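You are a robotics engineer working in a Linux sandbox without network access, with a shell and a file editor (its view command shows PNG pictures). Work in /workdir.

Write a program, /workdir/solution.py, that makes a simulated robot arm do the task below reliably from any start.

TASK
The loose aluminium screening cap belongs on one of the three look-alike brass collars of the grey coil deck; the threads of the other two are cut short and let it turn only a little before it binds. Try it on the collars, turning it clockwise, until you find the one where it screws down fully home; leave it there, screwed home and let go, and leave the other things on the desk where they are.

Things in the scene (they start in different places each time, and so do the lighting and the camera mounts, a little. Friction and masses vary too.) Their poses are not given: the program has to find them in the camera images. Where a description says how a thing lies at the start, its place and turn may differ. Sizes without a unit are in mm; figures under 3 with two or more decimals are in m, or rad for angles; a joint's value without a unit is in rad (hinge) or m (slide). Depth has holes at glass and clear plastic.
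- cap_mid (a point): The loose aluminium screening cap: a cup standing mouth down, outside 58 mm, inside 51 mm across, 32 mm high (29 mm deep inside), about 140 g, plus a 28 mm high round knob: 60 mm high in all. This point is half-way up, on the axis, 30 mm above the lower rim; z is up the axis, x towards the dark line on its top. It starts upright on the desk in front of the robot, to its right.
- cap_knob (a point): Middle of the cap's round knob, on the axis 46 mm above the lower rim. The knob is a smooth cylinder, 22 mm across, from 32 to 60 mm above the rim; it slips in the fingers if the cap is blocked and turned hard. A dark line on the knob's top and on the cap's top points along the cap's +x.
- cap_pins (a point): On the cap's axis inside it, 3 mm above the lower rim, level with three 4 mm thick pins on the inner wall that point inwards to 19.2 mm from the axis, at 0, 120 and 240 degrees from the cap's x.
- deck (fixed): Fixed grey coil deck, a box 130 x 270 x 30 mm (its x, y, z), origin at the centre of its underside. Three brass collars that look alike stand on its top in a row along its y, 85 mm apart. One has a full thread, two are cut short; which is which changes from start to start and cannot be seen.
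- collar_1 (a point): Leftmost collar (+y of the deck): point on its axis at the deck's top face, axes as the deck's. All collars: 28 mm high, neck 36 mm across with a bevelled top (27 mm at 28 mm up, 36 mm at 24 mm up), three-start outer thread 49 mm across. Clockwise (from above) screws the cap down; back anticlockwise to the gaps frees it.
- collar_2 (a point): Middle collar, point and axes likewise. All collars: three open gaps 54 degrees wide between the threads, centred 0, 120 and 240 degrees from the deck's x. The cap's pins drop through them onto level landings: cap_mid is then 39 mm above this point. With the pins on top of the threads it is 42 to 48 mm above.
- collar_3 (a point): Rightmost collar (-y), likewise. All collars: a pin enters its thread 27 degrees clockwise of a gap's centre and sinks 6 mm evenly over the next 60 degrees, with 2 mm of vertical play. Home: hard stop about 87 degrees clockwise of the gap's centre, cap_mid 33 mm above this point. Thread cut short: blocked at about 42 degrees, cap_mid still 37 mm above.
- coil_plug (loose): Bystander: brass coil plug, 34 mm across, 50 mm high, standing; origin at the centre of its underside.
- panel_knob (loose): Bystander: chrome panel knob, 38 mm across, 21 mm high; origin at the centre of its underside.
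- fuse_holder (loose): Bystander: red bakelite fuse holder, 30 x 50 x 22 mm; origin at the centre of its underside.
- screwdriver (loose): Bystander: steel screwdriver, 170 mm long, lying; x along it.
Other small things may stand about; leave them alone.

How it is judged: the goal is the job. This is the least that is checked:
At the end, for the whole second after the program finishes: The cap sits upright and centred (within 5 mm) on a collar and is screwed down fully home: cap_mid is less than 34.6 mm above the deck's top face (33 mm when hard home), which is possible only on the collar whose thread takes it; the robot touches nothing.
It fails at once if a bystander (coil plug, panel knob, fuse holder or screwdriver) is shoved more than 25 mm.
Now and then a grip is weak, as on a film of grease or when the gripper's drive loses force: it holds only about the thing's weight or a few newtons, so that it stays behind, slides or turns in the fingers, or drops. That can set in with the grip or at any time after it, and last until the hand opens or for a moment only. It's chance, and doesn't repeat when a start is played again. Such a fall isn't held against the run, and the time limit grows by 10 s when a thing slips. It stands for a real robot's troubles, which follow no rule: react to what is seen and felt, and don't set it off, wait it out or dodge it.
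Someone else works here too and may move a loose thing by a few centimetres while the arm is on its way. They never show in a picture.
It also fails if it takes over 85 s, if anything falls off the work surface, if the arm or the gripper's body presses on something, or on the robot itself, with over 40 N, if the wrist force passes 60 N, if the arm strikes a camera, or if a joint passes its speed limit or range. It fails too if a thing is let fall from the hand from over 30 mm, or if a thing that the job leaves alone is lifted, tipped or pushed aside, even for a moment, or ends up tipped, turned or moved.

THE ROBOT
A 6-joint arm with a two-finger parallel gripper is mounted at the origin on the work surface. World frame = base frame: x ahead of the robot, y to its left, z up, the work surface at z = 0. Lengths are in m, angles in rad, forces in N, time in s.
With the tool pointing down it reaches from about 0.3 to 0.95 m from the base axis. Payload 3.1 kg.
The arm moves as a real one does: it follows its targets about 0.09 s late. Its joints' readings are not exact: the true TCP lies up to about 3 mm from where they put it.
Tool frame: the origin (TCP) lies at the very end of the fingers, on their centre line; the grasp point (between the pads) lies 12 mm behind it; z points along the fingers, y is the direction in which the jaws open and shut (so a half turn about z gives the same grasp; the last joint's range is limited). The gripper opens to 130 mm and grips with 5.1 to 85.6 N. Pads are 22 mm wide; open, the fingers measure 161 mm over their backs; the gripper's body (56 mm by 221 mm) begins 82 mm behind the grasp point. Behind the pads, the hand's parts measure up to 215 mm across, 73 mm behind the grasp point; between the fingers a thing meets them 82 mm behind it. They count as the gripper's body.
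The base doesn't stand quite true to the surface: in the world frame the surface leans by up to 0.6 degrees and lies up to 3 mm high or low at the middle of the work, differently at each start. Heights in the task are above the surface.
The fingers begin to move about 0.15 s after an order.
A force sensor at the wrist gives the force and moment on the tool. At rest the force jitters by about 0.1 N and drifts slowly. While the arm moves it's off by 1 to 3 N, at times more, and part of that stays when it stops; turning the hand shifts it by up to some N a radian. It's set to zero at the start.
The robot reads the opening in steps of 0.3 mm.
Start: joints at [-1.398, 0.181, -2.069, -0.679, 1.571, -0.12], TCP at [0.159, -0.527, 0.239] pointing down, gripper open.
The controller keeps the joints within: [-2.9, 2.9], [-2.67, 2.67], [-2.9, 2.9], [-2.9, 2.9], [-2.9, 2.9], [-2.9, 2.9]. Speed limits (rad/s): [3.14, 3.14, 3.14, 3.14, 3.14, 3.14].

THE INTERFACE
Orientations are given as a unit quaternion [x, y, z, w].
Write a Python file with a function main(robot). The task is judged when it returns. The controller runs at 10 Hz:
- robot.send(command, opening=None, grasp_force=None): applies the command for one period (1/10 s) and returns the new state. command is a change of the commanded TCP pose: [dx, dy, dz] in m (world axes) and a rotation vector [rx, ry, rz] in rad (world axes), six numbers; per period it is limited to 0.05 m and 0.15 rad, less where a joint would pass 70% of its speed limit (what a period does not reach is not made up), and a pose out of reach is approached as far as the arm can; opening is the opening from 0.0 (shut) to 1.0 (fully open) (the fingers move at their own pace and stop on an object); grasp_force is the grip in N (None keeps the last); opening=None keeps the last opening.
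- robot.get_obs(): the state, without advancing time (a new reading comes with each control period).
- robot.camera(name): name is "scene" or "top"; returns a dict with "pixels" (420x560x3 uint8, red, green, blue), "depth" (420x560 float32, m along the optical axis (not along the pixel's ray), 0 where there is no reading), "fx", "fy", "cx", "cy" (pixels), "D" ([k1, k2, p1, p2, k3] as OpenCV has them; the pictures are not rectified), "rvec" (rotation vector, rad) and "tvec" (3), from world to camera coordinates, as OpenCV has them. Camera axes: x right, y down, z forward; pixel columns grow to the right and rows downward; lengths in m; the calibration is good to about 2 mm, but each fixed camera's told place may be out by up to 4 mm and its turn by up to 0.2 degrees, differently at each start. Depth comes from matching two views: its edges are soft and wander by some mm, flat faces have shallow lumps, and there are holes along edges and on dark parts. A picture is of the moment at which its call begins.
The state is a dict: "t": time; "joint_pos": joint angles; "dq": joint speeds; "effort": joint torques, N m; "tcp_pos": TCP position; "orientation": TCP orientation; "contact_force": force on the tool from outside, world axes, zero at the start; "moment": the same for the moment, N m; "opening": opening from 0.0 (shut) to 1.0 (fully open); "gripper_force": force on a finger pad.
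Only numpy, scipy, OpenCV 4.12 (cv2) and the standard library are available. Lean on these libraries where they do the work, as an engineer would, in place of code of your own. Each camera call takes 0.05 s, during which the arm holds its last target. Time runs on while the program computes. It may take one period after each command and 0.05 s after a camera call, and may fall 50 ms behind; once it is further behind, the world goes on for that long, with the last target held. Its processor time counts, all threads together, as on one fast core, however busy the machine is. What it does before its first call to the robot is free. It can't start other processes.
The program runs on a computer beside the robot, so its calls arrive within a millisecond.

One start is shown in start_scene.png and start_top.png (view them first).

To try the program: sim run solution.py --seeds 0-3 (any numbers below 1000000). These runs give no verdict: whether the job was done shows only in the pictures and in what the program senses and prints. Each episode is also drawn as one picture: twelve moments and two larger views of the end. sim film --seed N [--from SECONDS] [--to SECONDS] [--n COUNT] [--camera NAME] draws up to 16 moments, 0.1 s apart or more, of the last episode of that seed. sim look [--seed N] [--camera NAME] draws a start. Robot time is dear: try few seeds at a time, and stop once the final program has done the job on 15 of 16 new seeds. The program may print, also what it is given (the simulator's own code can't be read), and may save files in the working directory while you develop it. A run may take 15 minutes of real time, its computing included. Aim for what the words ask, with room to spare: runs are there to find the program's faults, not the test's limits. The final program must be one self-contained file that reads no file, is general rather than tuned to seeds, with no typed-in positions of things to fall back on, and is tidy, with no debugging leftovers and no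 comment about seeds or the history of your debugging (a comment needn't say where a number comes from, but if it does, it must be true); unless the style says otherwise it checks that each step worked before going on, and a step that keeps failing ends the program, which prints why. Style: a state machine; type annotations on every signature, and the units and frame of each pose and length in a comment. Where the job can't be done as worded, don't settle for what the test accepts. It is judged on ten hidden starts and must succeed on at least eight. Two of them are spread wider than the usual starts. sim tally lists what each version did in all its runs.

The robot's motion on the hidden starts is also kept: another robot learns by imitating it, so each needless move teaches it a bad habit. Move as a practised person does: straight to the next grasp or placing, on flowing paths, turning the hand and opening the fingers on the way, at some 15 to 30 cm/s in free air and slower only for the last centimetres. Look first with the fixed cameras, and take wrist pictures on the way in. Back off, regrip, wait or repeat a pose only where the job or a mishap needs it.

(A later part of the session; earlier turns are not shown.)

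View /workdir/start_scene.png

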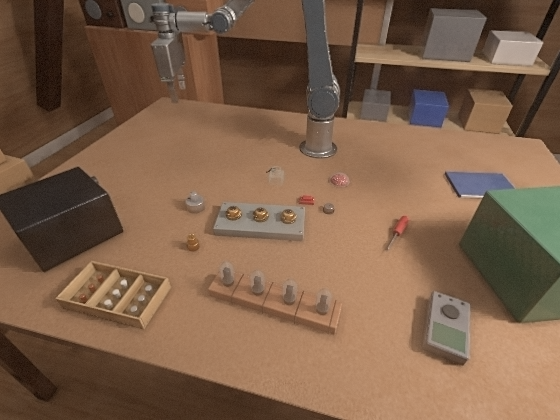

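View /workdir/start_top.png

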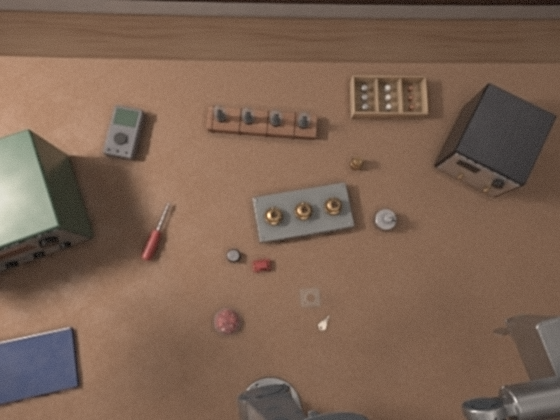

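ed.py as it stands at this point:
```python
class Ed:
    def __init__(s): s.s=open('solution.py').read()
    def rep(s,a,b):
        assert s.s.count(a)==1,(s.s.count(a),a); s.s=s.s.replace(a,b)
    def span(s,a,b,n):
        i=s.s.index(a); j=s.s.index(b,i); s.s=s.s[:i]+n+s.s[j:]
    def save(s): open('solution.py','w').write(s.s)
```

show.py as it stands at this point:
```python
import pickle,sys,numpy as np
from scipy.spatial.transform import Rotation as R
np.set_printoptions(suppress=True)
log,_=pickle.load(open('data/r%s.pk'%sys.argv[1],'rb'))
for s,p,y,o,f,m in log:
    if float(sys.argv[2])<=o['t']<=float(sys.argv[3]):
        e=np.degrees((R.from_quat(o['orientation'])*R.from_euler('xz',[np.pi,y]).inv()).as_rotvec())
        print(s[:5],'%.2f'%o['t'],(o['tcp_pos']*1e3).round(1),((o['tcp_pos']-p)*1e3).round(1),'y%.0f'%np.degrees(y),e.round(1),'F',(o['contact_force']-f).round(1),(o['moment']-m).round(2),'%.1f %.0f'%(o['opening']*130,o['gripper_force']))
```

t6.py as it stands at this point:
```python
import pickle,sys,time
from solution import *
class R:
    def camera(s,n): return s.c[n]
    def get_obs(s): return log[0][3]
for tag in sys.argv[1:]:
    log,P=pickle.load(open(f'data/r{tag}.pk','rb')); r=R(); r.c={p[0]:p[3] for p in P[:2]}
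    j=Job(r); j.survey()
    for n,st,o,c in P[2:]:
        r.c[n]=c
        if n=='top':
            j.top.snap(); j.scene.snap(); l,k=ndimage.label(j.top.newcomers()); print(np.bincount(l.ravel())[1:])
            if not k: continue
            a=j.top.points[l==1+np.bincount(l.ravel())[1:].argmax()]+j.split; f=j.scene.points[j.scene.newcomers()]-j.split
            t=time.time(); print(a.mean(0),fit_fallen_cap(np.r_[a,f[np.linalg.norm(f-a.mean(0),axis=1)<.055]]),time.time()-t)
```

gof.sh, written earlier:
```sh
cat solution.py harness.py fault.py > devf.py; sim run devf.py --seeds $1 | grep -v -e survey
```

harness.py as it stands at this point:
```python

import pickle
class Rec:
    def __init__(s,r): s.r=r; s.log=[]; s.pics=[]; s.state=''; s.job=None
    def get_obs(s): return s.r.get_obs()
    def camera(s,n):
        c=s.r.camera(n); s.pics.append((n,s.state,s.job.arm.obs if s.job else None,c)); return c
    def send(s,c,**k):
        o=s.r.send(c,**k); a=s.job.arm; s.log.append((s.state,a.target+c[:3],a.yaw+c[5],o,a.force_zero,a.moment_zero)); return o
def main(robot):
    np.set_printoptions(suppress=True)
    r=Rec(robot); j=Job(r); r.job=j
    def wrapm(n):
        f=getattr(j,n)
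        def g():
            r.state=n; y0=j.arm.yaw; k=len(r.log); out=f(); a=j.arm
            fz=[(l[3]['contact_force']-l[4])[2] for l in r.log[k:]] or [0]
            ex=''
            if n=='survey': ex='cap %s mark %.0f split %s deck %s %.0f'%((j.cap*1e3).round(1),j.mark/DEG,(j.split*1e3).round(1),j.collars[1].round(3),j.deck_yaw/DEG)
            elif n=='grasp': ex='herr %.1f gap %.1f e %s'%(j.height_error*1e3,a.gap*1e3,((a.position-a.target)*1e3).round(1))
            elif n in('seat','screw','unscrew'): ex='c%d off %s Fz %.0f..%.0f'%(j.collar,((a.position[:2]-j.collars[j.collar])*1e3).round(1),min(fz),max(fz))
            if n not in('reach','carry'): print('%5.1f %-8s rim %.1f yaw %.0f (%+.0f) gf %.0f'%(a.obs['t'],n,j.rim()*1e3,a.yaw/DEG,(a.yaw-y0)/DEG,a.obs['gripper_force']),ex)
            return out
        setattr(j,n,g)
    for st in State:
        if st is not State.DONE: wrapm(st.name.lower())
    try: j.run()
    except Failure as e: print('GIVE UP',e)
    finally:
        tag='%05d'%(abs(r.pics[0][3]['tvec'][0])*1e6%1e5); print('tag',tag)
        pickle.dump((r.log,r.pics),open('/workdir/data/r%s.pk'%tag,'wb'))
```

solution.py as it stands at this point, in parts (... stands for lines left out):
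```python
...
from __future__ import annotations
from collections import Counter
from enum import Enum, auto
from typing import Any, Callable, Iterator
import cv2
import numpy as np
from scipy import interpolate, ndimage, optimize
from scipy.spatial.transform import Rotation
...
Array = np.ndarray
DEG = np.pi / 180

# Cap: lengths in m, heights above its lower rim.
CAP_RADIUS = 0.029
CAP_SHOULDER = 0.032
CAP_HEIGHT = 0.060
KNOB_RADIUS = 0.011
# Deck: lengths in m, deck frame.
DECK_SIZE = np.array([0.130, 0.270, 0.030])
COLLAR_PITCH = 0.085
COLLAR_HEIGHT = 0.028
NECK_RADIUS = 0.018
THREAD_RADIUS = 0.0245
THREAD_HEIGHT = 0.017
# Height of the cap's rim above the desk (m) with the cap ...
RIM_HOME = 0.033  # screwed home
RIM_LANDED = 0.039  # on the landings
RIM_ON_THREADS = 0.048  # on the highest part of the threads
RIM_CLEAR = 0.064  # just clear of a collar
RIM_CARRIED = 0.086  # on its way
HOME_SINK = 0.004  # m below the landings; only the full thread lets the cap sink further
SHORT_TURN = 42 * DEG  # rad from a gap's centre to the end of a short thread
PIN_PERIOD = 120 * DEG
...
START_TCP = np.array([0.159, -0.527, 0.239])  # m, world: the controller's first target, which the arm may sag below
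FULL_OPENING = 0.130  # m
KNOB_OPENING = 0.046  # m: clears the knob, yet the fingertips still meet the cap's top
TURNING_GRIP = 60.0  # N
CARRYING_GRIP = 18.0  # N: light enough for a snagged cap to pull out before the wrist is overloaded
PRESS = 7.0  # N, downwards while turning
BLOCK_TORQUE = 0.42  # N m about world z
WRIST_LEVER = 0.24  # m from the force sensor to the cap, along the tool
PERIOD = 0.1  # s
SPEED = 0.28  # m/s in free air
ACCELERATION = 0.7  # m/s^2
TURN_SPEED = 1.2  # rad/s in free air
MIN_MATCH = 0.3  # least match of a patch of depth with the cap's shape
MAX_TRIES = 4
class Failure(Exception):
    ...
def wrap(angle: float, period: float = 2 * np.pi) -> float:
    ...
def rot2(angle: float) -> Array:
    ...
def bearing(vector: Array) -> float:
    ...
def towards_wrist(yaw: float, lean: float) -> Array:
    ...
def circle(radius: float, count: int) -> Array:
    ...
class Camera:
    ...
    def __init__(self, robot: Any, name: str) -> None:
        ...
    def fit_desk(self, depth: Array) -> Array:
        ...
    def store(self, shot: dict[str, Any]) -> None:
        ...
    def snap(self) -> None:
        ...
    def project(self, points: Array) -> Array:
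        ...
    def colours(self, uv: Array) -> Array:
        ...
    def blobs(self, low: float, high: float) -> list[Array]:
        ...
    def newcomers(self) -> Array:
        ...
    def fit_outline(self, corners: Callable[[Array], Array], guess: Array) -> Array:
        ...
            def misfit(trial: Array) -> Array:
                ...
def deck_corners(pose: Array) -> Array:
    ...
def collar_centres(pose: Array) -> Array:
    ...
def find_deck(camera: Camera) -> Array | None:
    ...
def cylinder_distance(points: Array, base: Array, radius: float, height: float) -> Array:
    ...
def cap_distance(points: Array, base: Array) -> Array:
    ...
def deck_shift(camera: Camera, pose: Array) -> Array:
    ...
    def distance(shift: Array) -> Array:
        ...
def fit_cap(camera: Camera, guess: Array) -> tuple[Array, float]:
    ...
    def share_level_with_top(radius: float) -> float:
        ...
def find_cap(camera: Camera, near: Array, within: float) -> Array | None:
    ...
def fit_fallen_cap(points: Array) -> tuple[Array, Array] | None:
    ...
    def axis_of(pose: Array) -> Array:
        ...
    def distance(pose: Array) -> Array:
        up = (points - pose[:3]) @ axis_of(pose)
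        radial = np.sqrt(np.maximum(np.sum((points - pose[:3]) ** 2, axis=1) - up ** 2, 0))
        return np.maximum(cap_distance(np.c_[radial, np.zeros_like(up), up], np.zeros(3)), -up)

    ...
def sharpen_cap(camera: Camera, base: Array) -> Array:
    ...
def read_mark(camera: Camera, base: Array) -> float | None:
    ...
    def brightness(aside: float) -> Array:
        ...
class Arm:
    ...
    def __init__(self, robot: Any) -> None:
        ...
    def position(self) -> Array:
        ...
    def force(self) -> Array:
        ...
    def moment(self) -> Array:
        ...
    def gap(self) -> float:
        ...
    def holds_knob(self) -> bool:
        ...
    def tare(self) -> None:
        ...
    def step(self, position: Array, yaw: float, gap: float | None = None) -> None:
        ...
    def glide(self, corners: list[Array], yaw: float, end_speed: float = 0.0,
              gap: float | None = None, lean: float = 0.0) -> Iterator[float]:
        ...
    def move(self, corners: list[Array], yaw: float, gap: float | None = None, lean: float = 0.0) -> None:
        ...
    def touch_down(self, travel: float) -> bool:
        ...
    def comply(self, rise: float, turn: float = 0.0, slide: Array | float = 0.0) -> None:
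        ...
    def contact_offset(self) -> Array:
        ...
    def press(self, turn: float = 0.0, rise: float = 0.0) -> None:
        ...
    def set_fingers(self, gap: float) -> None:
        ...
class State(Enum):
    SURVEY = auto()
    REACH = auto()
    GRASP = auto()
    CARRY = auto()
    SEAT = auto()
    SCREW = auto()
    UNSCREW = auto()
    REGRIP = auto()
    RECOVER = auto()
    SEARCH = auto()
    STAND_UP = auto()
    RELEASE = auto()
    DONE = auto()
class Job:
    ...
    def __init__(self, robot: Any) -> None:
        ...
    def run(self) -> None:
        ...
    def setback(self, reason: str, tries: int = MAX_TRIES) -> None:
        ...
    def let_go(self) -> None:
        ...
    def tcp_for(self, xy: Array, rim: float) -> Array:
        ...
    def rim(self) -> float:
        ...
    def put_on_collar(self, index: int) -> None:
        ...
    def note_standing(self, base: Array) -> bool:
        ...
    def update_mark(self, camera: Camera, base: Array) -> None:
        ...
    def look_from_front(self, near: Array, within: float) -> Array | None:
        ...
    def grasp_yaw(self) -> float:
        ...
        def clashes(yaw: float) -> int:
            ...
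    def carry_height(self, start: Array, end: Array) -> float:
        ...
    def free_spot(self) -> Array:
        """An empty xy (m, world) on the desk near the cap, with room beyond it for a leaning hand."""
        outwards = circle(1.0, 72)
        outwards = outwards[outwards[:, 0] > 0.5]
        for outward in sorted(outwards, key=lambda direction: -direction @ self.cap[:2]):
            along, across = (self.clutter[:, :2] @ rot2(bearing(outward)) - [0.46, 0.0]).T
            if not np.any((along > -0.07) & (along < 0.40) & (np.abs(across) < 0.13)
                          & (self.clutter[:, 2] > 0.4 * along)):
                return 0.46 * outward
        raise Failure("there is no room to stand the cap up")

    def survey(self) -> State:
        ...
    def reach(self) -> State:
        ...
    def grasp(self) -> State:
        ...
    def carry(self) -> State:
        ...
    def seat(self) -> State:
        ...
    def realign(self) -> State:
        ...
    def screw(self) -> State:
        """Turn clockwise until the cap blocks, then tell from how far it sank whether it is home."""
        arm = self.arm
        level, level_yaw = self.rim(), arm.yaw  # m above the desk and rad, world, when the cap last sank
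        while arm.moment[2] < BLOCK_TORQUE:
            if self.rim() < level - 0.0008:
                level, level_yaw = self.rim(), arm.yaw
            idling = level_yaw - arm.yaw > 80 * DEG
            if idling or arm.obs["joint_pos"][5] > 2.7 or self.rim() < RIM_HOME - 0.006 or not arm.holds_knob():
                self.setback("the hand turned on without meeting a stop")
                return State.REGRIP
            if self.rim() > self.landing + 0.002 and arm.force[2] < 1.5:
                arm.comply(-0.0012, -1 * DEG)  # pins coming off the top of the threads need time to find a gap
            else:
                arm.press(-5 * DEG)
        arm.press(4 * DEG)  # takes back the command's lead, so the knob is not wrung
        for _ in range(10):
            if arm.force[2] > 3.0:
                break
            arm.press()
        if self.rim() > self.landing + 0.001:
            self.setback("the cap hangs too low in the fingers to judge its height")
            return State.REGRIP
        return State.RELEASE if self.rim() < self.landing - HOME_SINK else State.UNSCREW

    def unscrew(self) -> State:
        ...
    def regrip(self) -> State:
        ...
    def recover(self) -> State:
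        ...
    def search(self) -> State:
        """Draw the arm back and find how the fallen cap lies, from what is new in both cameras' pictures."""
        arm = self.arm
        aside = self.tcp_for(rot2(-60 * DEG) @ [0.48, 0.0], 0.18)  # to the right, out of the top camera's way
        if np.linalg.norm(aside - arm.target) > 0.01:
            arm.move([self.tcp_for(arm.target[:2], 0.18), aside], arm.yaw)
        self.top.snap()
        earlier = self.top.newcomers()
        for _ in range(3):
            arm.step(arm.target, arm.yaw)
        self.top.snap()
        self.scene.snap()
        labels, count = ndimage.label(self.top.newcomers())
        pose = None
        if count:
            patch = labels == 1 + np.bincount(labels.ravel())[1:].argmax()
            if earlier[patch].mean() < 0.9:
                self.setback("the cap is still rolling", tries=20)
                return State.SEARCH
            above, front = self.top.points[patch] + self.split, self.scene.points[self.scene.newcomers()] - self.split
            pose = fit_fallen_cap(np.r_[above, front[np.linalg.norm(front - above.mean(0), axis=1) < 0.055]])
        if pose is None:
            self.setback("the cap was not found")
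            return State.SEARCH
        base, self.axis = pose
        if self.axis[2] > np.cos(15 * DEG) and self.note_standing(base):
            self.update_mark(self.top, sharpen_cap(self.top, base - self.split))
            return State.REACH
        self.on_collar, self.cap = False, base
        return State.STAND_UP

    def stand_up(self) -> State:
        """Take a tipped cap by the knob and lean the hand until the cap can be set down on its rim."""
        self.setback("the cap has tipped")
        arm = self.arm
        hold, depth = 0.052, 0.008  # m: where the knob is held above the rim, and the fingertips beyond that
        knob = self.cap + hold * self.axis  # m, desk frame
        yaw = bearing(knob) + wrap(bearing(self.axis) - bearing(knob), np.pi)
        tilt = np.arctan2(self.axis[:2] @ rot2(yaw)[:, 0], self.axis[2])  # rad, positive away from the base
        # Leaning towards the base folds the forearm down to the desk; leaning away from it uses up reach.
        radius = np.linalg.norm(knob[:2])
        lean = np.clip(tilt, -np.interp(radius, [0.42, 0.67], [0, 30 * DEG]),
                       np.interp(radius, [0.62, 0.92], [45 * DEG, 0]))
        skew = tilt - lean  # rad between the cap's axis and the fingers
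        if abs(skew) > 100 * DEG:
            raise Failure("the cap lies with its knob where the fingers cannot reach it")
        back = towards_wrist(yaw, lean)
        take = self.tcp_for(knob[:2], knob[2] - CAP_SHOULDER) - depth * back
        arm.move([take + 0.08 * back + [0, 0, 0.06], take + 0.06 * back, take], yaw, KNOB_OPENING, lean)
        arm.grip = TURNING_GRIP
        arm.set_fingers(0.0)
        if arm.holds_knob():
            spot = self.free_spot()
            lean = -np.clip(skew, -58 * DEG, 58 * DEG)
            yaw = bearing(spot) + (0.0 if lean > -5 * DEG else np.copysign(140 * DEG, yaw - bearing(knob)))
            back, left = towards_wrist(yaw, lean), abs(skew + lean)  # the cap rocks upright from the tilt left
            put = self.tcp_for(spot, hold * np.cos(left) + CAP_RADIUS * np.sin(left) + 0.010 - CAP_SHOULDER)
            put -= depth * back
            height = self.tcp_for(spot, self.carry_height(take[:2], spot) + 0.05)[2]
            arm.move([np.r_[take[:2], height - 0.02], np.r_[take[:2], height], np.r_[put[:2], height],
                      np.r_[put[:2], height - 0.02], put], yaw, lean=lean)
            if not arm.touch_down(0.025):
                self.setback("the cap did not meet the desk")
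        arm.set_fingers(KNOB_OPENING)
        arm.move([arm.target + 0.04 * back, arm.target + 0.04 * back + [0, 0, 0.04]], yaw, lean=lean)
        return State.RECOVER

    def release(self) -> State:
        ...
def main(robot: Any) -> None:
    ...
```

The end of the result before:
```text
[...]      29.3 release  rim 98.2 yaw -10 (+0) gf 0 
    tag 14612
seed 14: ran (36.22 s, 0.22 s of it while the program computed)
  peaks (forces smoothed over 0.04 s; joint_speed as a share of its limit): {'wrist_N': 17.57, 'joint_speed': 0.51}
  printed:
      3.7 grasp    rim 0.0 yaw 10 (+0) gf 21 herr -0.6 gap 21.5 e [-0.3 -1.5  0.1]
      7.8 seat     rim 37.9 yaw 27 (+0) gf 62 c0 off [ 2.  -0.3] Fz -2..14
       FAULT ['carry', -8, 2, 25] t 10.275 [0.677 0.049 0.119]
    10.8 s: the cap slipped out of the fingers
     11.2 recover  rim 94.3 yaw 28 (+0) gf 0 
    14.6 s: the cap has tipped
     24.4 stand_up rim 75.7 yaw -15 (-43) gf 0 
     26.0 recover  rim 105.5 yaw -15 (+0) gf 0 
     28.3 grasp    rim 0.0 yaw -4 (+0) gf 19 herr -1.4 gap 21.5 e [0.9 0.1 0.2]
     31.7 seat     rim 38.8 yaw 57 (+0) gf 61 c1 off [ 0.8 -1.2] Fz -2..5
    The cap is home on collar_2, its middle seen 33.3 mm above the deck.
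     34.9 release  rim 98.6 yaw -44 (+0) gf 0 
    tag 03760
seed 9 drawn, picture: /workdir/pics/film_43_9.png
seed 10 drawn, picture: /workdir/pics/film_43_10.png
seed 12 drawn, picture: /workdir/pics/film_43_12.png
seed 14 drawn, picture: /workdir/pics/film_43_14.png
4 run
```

```bash
cd /workdir; python - <<'E'
from ed import Ed
e=Ed()
e.span("            if not np.any((along > -0.07)","                return 0.46",'''            under_cap = np.hypot(along, across) < 0.065
            under_hand = (along > 0) & (along < 0.40) & (np.abs(across) < 0.13)
            if not np.any(under_cap | (under_hand & (self.clutter[:, 2] > 0.035 + 0.35 * along))):
''')
e.span("        arm.move([take + 0.08 * back","        if arm.holds_knob():\n            spot",'''        for _ in arm.glide([take + 0.08 * back + [0, 0, 0.08], take + 0.07 * back, take + 0.045 * back],
                           yaw, 0.03, KNOB_OPENING, lean):
            arm.tare()
        for short in np.linspace(0.042, 0.0, 15):  # m
            arm.step(take + short * back, yaw)
            if np.linalg.norm(arm.force) > 8.0:
                break
        else:
            arm.grip = TURNING_GRIP
            arm.set_fingers(0.0)
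''')
e.rep("take = self.tcp_for(knob[:2], knob[2] - CAP_SHOULDER) - depth * back","take = self.tcp_for(knob[:2], max(knob[2], 0.018) - CAP_SHOULDER) - depth * back  # pads kept off the desk")
e.save()
s=open('harness.py').read().replace("(r.log,r.pics)","(r.log,r.pics[:14])"); open('harness.py','w').write(s)
E
echo '{"17257":["carry",-22,2,25],"21384":["carry",-15,2,25],"00342":["carry",-25,2,25],"08605":["carry",-12,2,25]}' > fault.json; sh gof.sh 9,10,13,15 | grep -v -e unscrew -e ' screw' -e search
```

```text
seed 9: ran (21.47 s, 0.72 s of it while the program computed)
  peaks (forces smoothed over 0.04 s; joint_speed as a share of its limit): {'wrist_N': 15.19, 'joint_speed': 0.5}; upsets: ['cap was moved 22 mm at 1.5 s']
  printed:
    1.7 s: the cap has been moved
      3.4 grasp    rim 0.0 yaw 2 (+0) gf 11 herr 0.9 gap 21.7 e [ 1.2 -0.1  0.1]
    3.8 s: the cap slipped out of the fingers
      4.2 recover  rim 46.2 yaw -1 (+0) gf 0 
      5.9 grasp    rim 0.0 yaw 2 (+0) gf 20 herr 0.9 gap 21.5 e [ 0.4 -0.2  0. ]
      8.7 seat     rim 39.0 yaw -38 (+0) gf 61 c0 off [0.3 0.1] Fz -2..7
       FAULT ['carry', -22, 2, 25] t 11.525 [ 0.549 -0.181  0.118]
    12.0 s: the cap slipped out of the fingers
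     12.4 recover  rim 88.2 yaw -47 (+0) gf 0 
    14.9 s: the cap is still rolling
    15.4 s: the cap is still rolling
    15.8 s: the cap was not found
    16.4 s: the cap is still rolling
    16.9 s: the cap was not found
    17.5 s: the cap is still rolling
    17.9 s: the cap was not found
    18.5 s: the cap is still rolling
    19.0 s: the cap is still rolling
    19.4 s: the cap is still rolling
    19.9 s: the cap was not found
    Giving up: the cap was not found, 4 times.
    tag 17257
seed 10: ran (35.22 s, 0.22 s of it while the program computed)
  peaks (forces smoothed over 0.04 s; joint_speed as a share of its limit): {'wrist_N': 15.56, 'joint_speed': 0.49}
  printed:
      4.0 grasp    rim 0.0 yaw 1 (+0) gf 21 herr 2.5 gap 21.5 e [ 0.6 -0.6  0.1]
      6.9 seat     rim 38.7 yaw 75 (+0) gf 60 c0 off [ 0.7 -0.4] Fz -2..6
       FAULT ['carry', -15, 2, 25] t 9.475 [ 0.599 -0.066  0.119]
    10.0 s: the cap slipped out of the fingers
     10.4 recover  rim 87.7 yaw 76 (+0) gf 0 
    13.3 s: the cap has tipped
     24.0 stand_up rim 73.8 yaw -10 (-86) gf 0 
     25.9 recover  rim 84.4 yaw -10 (+0) gf 0 
     28.1 grasp    rim 0.0 yaw -10 (+0) gf 25 herr 1.8 gap 21.5 e [1.2 0.3 0.2]
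     31.0 seat     rim 39.1 yaw -23 (+0) gf 61 c1 off [0.5 0.3] Fz -1..6
    The cap is home on collar_2, its middle seen 33.8 mm above the deck.
     33.9 release  rim 99.3 yaw -109 (+0) gf 0 
    tag 21384
seed 13: ran (43.76 s, 0.71 s of it while the program computed)
  peaks (forces smoothed over 0.04 s; joint_speed as a share of its limit): {'wrist_N': 23.04, 'joint_speed': 0.43}; upsets: ['cap was moved 32 mm at 1.2 s']
  printed:
    1.8 s: the cap has been moved
      3.9 grasp    rim 0.0 yaw 11 (+0) gf 24 herr -2.2 gap 21.5 e [2.2 1.  0.1]
      7.4 seat     rim 38.8 yaw 28 (+0) gf 62 c0 off [-0.3 -1.2] Fz -2..7
       FAULT ['carry', -25, 2, 25] t 10.225 [ 0.668 -0.083  0.118]
    10.7 s: the cap slipped out of the fingers
     11.1 recover  rim 88.5 yaw 24 (+0) gf 0 
    14.1 s: the cap is still rolling
    14.6 s: the cap is still rolling
    15.0 s: the cap is still rolling
    15.5 s: the cap has tipped
     20.0 stand_up rim 71.5 yaw -42 (-67) gf 0 
     21.1 recover  rim 85.1 yaw -42 (+0) gf 0 
    23.9 s: the cap has tipped
     28.5 stand_up rim 71.4 yaw -39 (+4) gf 0 
     29.6 recover  rim 83.6 yaw -39 (+0) gf 0 
    32.4 s: the cap is still rolling
    32.8 s: the cap is still rolling
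    33.3 s: the cap is still rolling
    33.7 s: the cap has tipped
     38.3 stand_up rim 71.5 yaw -43 (-4) gf 0 
     39.4 recover  rim 85.4 yaw -43 (+0) gf 0 
    42.2 s: the cap has tipped
    Giving up: the cap has tipped, 4 times.
    tag 00342
seed 15: ran (36.95 s, 0.25 s of it while the program computed)
  peaks (forces smoothed over 0.04 s; joint_speed as a share of its limit): {'wrist_N': 12.79, 'joint_speed': 0.39}
  printed:
      3.8 grasp    rim 0.0 yaw 6 (+0) gf 22 herr 0.6 gap 21.5 e [-0.6 -1.9  0.1]
      7.5 seat     rim 38.1 yaw 71 (+0) gf 61 c0 off [1.3 0.2] Fz -0..11
       FAULT ['carry', -12, 2, 25] t 10.075 [0.597 0.07  0.116]
    10.6 s: the cap slipped out of the fingers
     11.0 recover  rim 93.1 yaw 72 (+0) gf 0 
    14.3 s: the cap has tipped
     24.9 stand_up rim 82.8 yaw 150 (+78) gf 0 
     25.6 recover  rim 102.0 yaw 150 (+0) gf 0 
     29.6 grasp    rim -0.0 yaw -20 (+0) gf 19 herr -0.3 gap 21.5 e [ 0.6 -1.2  0.1]
     32.8 seat     rim 39.1 yaw 24 (+0) gf 61 c1 off [-0.8  0.3] Fz -1..8
    The cap is home on collar_2, its middle seen 34.2 mm above the deck.
     35.6 release  rim 99.4 yaw -57 (+0) gf 0 
    tag 08605
seed 9 drawn, picture: /workdir/pics/film_47_9.png
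seed 10 drawn, picture: /workdir/pics/film_47_10.png
seed 13 drawn, picture: /workdir/pics/film_47_13.png
seed 15 drawn, picture: /workdir/pics/film_47_15.png
4 run
```

```bash
cd /workdir; python show.py 00342 18.2 19.6; python t6.py 00342 17257; sim film --seed 13 --from 15 --to 19.5 --n 4
```

View /workdir/pics/film_47_9.png

View /workdir/pics/film_47_13.png

```text
stand 18.23 [ 696.5 -153.2   99.8] [-0.7  3.3 12.9] y-42 [-19.3 -22.2   0.6] F [-0.7  0.1 -0. ] [-0.01  0.01 -0.01] 46.1 0
stand 18.33 [ 698.3 -155.4   81.6] [-2.1  4.2 13.9] y-42 [-19.7 -22.1   0.5] F [ 0.   1.1 -0.7] [ 0.    0.05 -0.03] 46.1 0
stand 18.43 [ 701.  -157.2   63.6] [-2.8  5.4  8.1] y-42 [-19.9 -22.    0.3] F [ 0.3 -0.3 -2.1] [0.1  0.04 0.03] 46.1 0
stand 18.53 [ 703.8 -159.9   52.7] [-2.1  4.7  2.9] y-42 [-20.  -22.    0.1] F [-0.3 -0.8  0.5] [-0.03 -0.   -0.  ] 46.1 0
stand 18.63 [ 706.  -162.5   48.4] [-1.   3.1  1.1] y-42 [-20.1 -22.1   0.1] F [0.1 0.  1.1] [-0.03 -0.02 -0.01] 46.1 0
stand 18.73 [ 707.3 -164.5   46.3] [-0.8  2.1  1.6] y-42 [-20.2 -22.2   0.1] F [-0.  -0.1  1.4] [-0.05 -0.05 -0.  ] 46.1 0
stand 18.83 [ 708.4 -166.    43.9] [-0.8  1.6  1.8] y-42 [-20.2 -22.2   0.1] F [-0.2 -0.1  1.3] [-0.03 -0.03 -0.  ] 46.1 0
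stand 18.93 [ 709.4 -167.4   41.3] [-0.9  1.3  1.8] y-42 [-20.3 -22.2   0.1] F [0.3 0.3 0.8] [-0.03 -0.04 -0.01] 46.1 0
stand 19.03 [ 710.4 -168.6   38.6] [-1.1  1.1  1.7] y-42 [-20.3 -22.1   0.1] F [ 0.2 -0.2  1.3] [-0.04 -0.04 -0.01] 46.1 0
stand 19.13 [ 711.5 -169.6   35.9] [-1.1  1.   1.6] y-42 [-20.3 -22.1   0.1] F [0.1 0.4 1.3] [-0.03 -0.04 -0.01] 46.1 0
stand 19.23 [ 712.9 -170.3   34.5] [-0.7  1.4  2.8] y-42 [-20.4 -22.2   0.4] F [-8.5  2.8 11.4] [-0.07  0.82 -0.16] 45.9 5
stand 19.33 [ 713.9 -170.6   34.2] [0.2 1.1 2.5] y-42 [-20.5 -22.4   0.4] F [-15.7   5.7  18.2] [ 0.29  1.46 -0.2 ] 45.9 8
stand 19.43 [ 713.9 -170.7   34.3] [ 1.4 -0.  -0.2] y-42 [-20.5 -22.4   0.4] F [-14.6   5.3  15.5] [ 0.29  1.5  -0.23] 45.9 7
stand 19.53 [ 712.4 -170.4   36.1] [ 3.2 -2.7 -6.9] y-42 [-20.4 -22.2   0.3] F [-0.2 -0.  -0.1] [-0.01  0.   -0.01] 45.9 0
[333  25]
[ 0.73632592 -0.19522422  0.03760213] None 0.1198880672454834
[353]
[ 0.73840656 -0.19407003  0.03684614] None 0.11989402770996094
[344]
[ 0.73620172 -0.19360723  0.03777683] (array([ 0.75086846, -0.20481479,  0.03723667]), array([-0.63493685,  0.54882219, -0.54373651])) 0.14554572105407715
[380]
[ 0.73752973 -0.19388362  0.0374396 ] (array([ 0.7508713 , -0.20547513,  0.03755919]), array([-0.61541245,  0.57060357, -0.54376381])) 0.1509099006652832
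[302]
[ 0.73460236 -0.196249    0.04012298] (array([ 0.74881458, -0.20550523,  0.0379228 ]), array([-0.61229616,  0.55584035, -0.56225876])) 0.1408100128173828
[329]
[ 0.7355263  -0.19572477  0.03738002] (array([ 0.75013394, -0.20555389,  0.03714392]), array([-0.61805391,  0.56275152, -0.54892631])) 0.14038467407226562
[ 38 324  35]
[ 0.72575425 -0.24594401  0.03796486] (array([ 0.74172683, -0.24532579,  0.03742976]), array([-0.80382027, -0.15327109, -0.57478774])) 0.09822821617126465
[375  47]
[ 0.72638412 -0.24773829  0.03673581] (array([ 0.74306664, -0.24441904,  0.0372612 ]), array([-0.8207911 , -0.17019428, -0.54528514])) 0.09885835647583008
[303]
[ 0.72702509 -0.2467638   0.03826794] None 0.13427352905273438
[346]
[ 0.7248836  -0.24531069  0.03760995] None 0.137237548828125
picture: /workdir/pics/part_1_13.png
```

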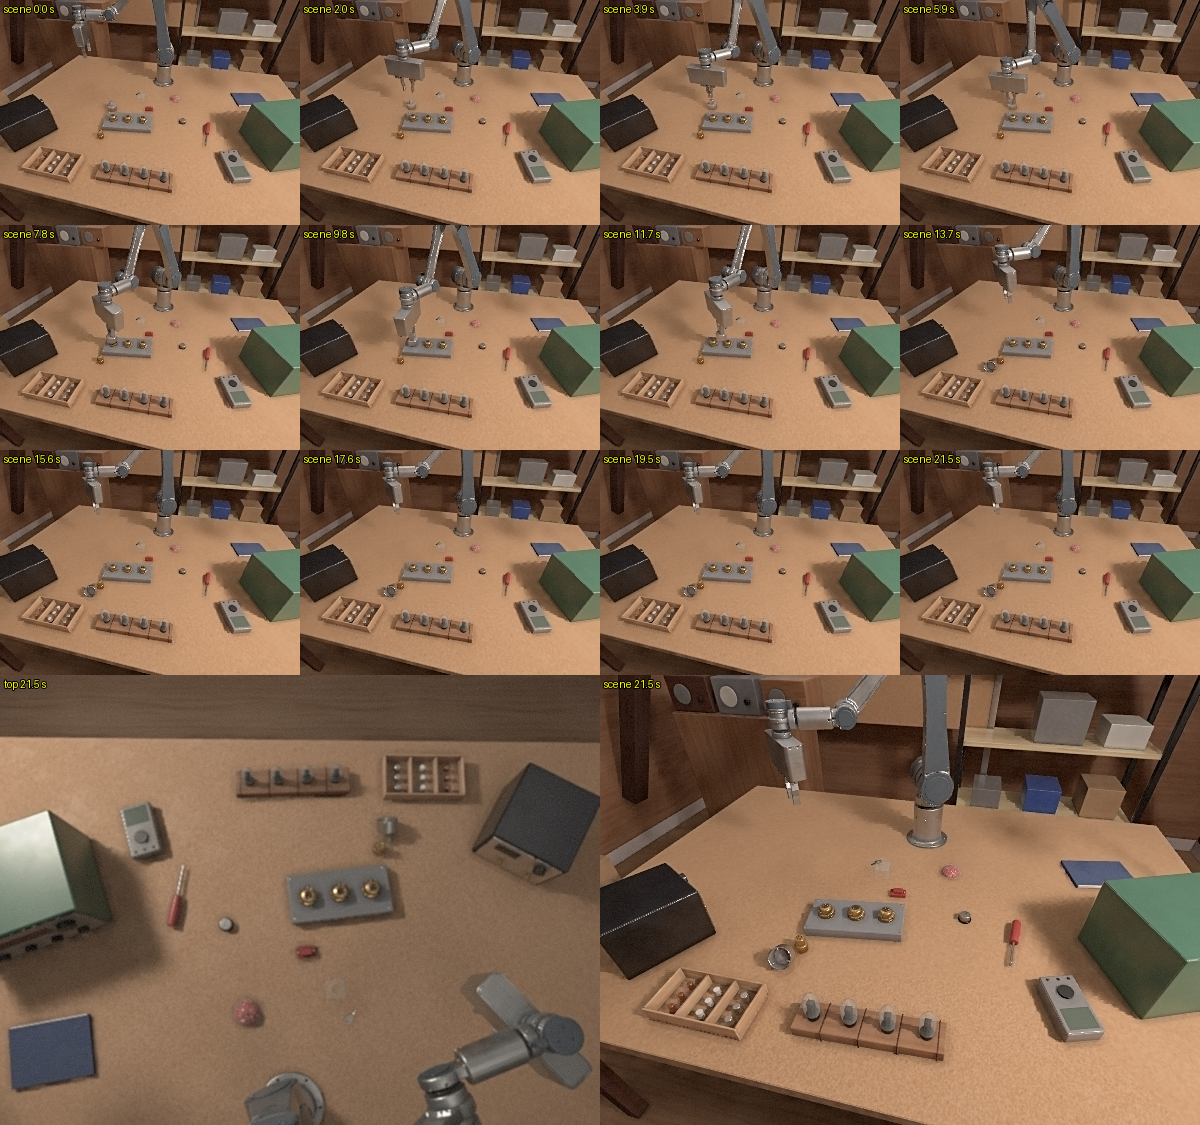

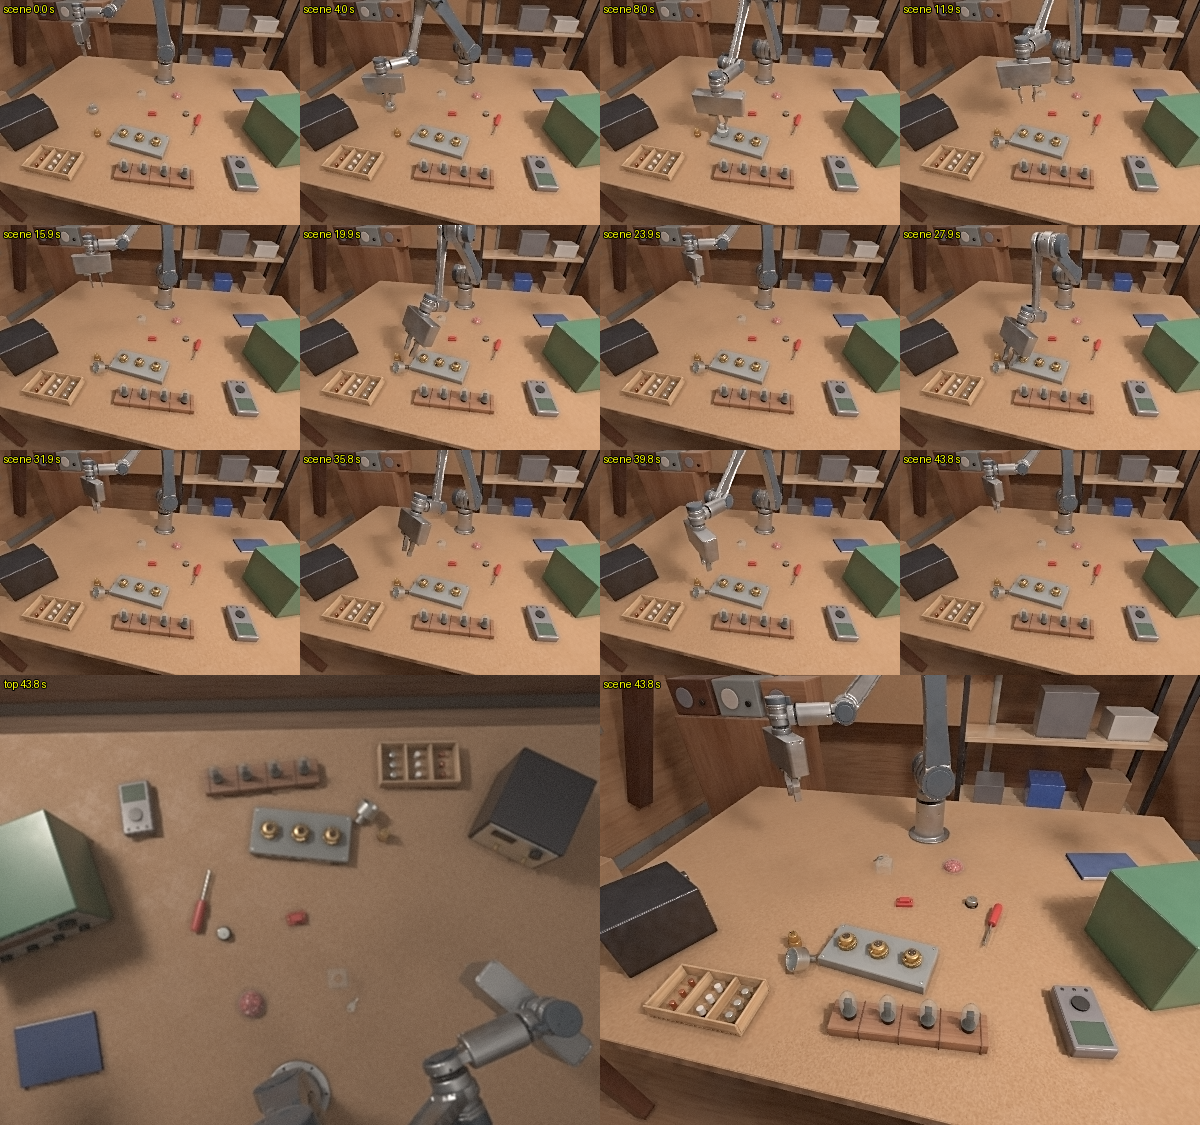

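```bash
cd /workdir; python - <<'E'
from ed import Ed
e=Ed()
e.rep("earlier[patch].mean() < 0.9","earlier[patch].mean() < 0.78")
e.rep("        return np.maximum(cap_distance(np.c_[radial, np.zeros_like(up), up], np.zeros(3)), -up)\n",'''        solid = np.maximum(cap_distance(np.c_[radial, np.zeros_like(up), up], np.zeros(3)), -up)
        return np.maximum(solid, np.minimum(BORE_RADIUS - radial, BORE_DEPTH - up))
''')
e.rep("KNOB_RADIUS = 0.011\n","KNOB_RADIUS = 0.011\nBORE_RADIUS = 0.0255\nBORE_DEPTH = 0.029\n")
e.rep("self.landing + 0.001:","self.landing + 0.0015:")
e.save()
E
python t6.py 00342 17257 | grep -v '^\[[0-9 ]*\]$' | cut -c38-
cat > f2.py <<'E'

_g=Job.grasp
def grasp(s):
    first=not hasattr(s,'x'); s.x=1
    if first:
        tag='%05d'%(abs(s.top.tvec[0])*1e6%1e5)
        a,m={'17257':((.008,0),0),'21384':((-.005,.008),0),'14612':((0,0),45),'03760':((0,0),-40)}[tag]
        s.aim=np.array(a,float); s.mark+=m*DEG
    return _g(s)
Job.grasp=grasp
E
cat solution.py harness.py f2.py > devf.py; sim run devf.py --seeds 9,10,12,14 | grep -v -e drawn -e survey
```

```text
 None 0.12278246879577637
 None 0.12938928604125977
 (array([ 0.75232621, -0.20736436,  0.03981805]), array([-0.63124484,  0.55032356, -0.54651068])) 0.1557002067565918
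 (array([ 0.75269804, -0.20723723,  0.03964387]), array([-0.63664266,  0.54491329, -0.54566989])) 0.16112947463989258
 (array([ 0.75285152, -0.20687436,  0.0403239 ]), array([-0.66137081,  0.52003128, -0.54051468])) 0.15171122550964355
 (array([ 0.75167735, -0.20667293,  0.03874053]), array([-0.63442212,  0.56314706, -0.52950351])) 0.1525254249572754
 (array([ 0.7274324 , -0.24546634,  0.01687542]), array([ 0.13257696, -0.22987552,  0.9641476 ])) 0.10849428176879883
 (array([ 0.72918278, -0.24781173,  0.01760644]), array([0.03079251, 0.07191799, 0.99693512])) 0.10857725143432617
 (array([ 0.74581904, -0.24147815,  0.04102761]), array([-0.80715583, -0.21291541, -0.55060557])) 0.1462693214416504
 (array([ 0.74595304, -0.24191536,  0.04183463]), array([-0.82135941, -0.18687624, -0.53893041])) 0.1512002944946289
seed 9: ran (21.27 s, 0.07 s of it while the program computed)
  peaks (forces smoothed over 0.04 s; joint_speed as a share of its limit): {'wrist_N': 16.06, 'joint_speed': 0.48}; upsets: ['cap was moved 22 mm at 1.5 s']
  printed:
    1.7 s: the cap has been moved
      3.4 grasp    rim 0.0 yaw 2 (+0) gf 21 herr 0.9 gap 21.5 e [ 1.2 -0.1  0.1]
      7.3 seat     rim 48.7 yaw -38 (+0) gf 62 c0 off [1.7 1.9] Fz -2..13
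      9.1 screw    rim 37.7 yaw -87 (-49) gf 69 c0 off [1.1 2.7] Fz -1..9
     10.1 unscrew  rim 44.8 yaw -45 (+42) gf 60 c0 off [-2.7  2.4] Fz -1..14
     12.5 seat     rim 38.9 yaw -45 (+0) gf 61 c1 off [-1.3  2.4] Fz -0..6
     13.6 screw    rim 38.2 yaw -91 (-46) gf 62 c1 off [0.7 4.4] Fz 1..10
     14.6 unscrew  rim 44.9 yaw -49 (+42) gf 61 c1 off [-2.9  3.3] Fz 0..17
     16.9 seat     rim 39.5 yaw -49 (+0) gf 61 c2 off [-1.5  3.7] Fz 0..4
     18.9 screw    rim 32.8 yaw -140 (-91) gf 63 c2 off [4.2 3. ] Fz 0..10
    The cap is home on collar_1, its middle seen 33.2 mm above the deck.
     19.9 release  rim 98.1 yaw -140 (+0) gf 0 
    tag 17257
seed 10: ran (17.97 s, 0.07 s of it while the program computed)
  peaks (forces smoothed over 0.04 s; joint_speed as a share of its limit): {'wrist_N': 13.51, 'joint_speed': 0.39}
  printed:
      4.0 grasp    rim 0.0 yaw 1 (+0) gf 21 herr 2.5 gap 21.5 e [ 0.6 -0.6  0.1]
    7.6 s: the cap stopped high on the collar
      7.9 seat     rim 61.3 yaw 75 (+0) gf 61 c0 off [-0.5  3.3] Fz -2..8
      9.1 seat     rim 38.8 yaw 75 (+0) gf 60 c0 off [ 1.7 -1. ] Fz -0..4
     10.2 screw    rim 37.5 yaw 34 (-41) gf 61 c0 off [ 1.  -0.8] Fz -2..12
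     11.2 unscrew  rim 44.1 yaw 76 (+42) gf 61 c0 off [ 0.6 -0.6] Fz -1..12
     13.6 seat     rim 38.7 yaw 76 (+0) gf 60 c1 off [ 2.  -0.2] Fz -1..3
     15.6 screw    rim 32.3 yaw -15 (-91) gf 67 c1 off [ 0.9 -0.4] Fz -0..11
    The cap is home on collar_2, its middle seen 32.9 mm above the deck.
     16.6 release  rim 97.6 yaw -15 (+0) gf 0 
    tag 21384
seed 12: ran (23.52 s, 0.07 s of it while the program computed)
  peaks (forces smoothed over 0.04 s; joint_speed as a share of its limit): {'wrist_N': 18.18, 'joint_speed': 0.4}
  printed:
      3.7 grasp    rim 0.0 yaw 1 (+0) gf 19 herr 2.4 gap 21.5 e [0.7 0.1 0. ]
      8.3 seat     rim 46.5 yaw 100 (+0) gf 61 c0 off [-1.   2.6] Fz -1..18
     11.3 screw    rim 37.2 yaw -21 (-121) gf 64 c0 off [-0.   0.4] Fz 0..12
     12.3 unscrew  rim 44.3 yaw 21 (+42) gf 62 c0 off [-1.3  0.5] Fz -1..14
     14.7 seat     rim 38.7 yaw 21 (+0) gf 60 c1 off [0.3 0.4] Fz -0..3
     15.8 screw    rim 37.2 yaw -25 (-46) gf 65 c1 off [0.1 0.1] Fz 1..8
     16.9 unscrew  rim 45.2 yaw 17 (+42) gf 62 c1 off [-0.6  0.5] Fz -1..15
     19.3 seat     rim 38.8 yaw 17 (+0) gf 61 c2 off [0.1 0.5] Fz -0..3
     21.2 screw    rim 32.8 yaw -69 (-86) gf 64 c2 off [-0.6 -0.7] Fz 1..6
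    The cap is home on collar_1, its middle seen 31.9 mm above the deck.
     22.2 release  rim 98.8 yaw -69 (+0) gf 0 
    tag 14612
seed 14: ran (21.12 s, 0.07 s of it while the program computed)
  peaks (forces smoothed over 0.04 s; joint_speed as a share of its limit): {'wrist_N': 15.52, 'joint_speed': 0.4}
  printed:
      3.7 grasp    rim 0.0 yaw 10 (+0) gf 7 herr -0.6 gap 21.7 e [-0.3 -1.5  0.1]
    4.1 s: the cap slipped out of the fingers
      4.5 recover  rim 49.3 yaw 11 (+0) gf 0 
      6.2 grasp    rim 0.0 yaw 10 (+0) gf 20 herr -0.6 gap 21.5 e [ 0.8 -0.8  0.1]
     11.4 seat     rim 42.0 yaw 66 (+0) gf 63 c0 off [ 0.7 -3.2] Fz -2..15
     13.4 screw    rim 37.1 yaw -17 (-83) gf 63 c0 off [-2.1 -0.2] Fz -1..12
     14.4 unscrew  rim 43.7 yaw 25 (+42) gf 62 c0 off [-3.6 -3.7] Fz -0..11
     16.9 seat     rim 37.9 yaw 25 (+0) gf 61 c1 off [-1.4 -2.9] Fz -0..6
     18.8 screw    rim 32.2 yaw -61 (-86) gf 62 c1 off [-0.4  2.4] Fz 1..13
    The cap is home on collar_2, its middle seen 33.2 mm above the deck.
     19.8 release  rim 98.6 yaw -61 (+0) gf 0 
    tag 03760
4 run
```

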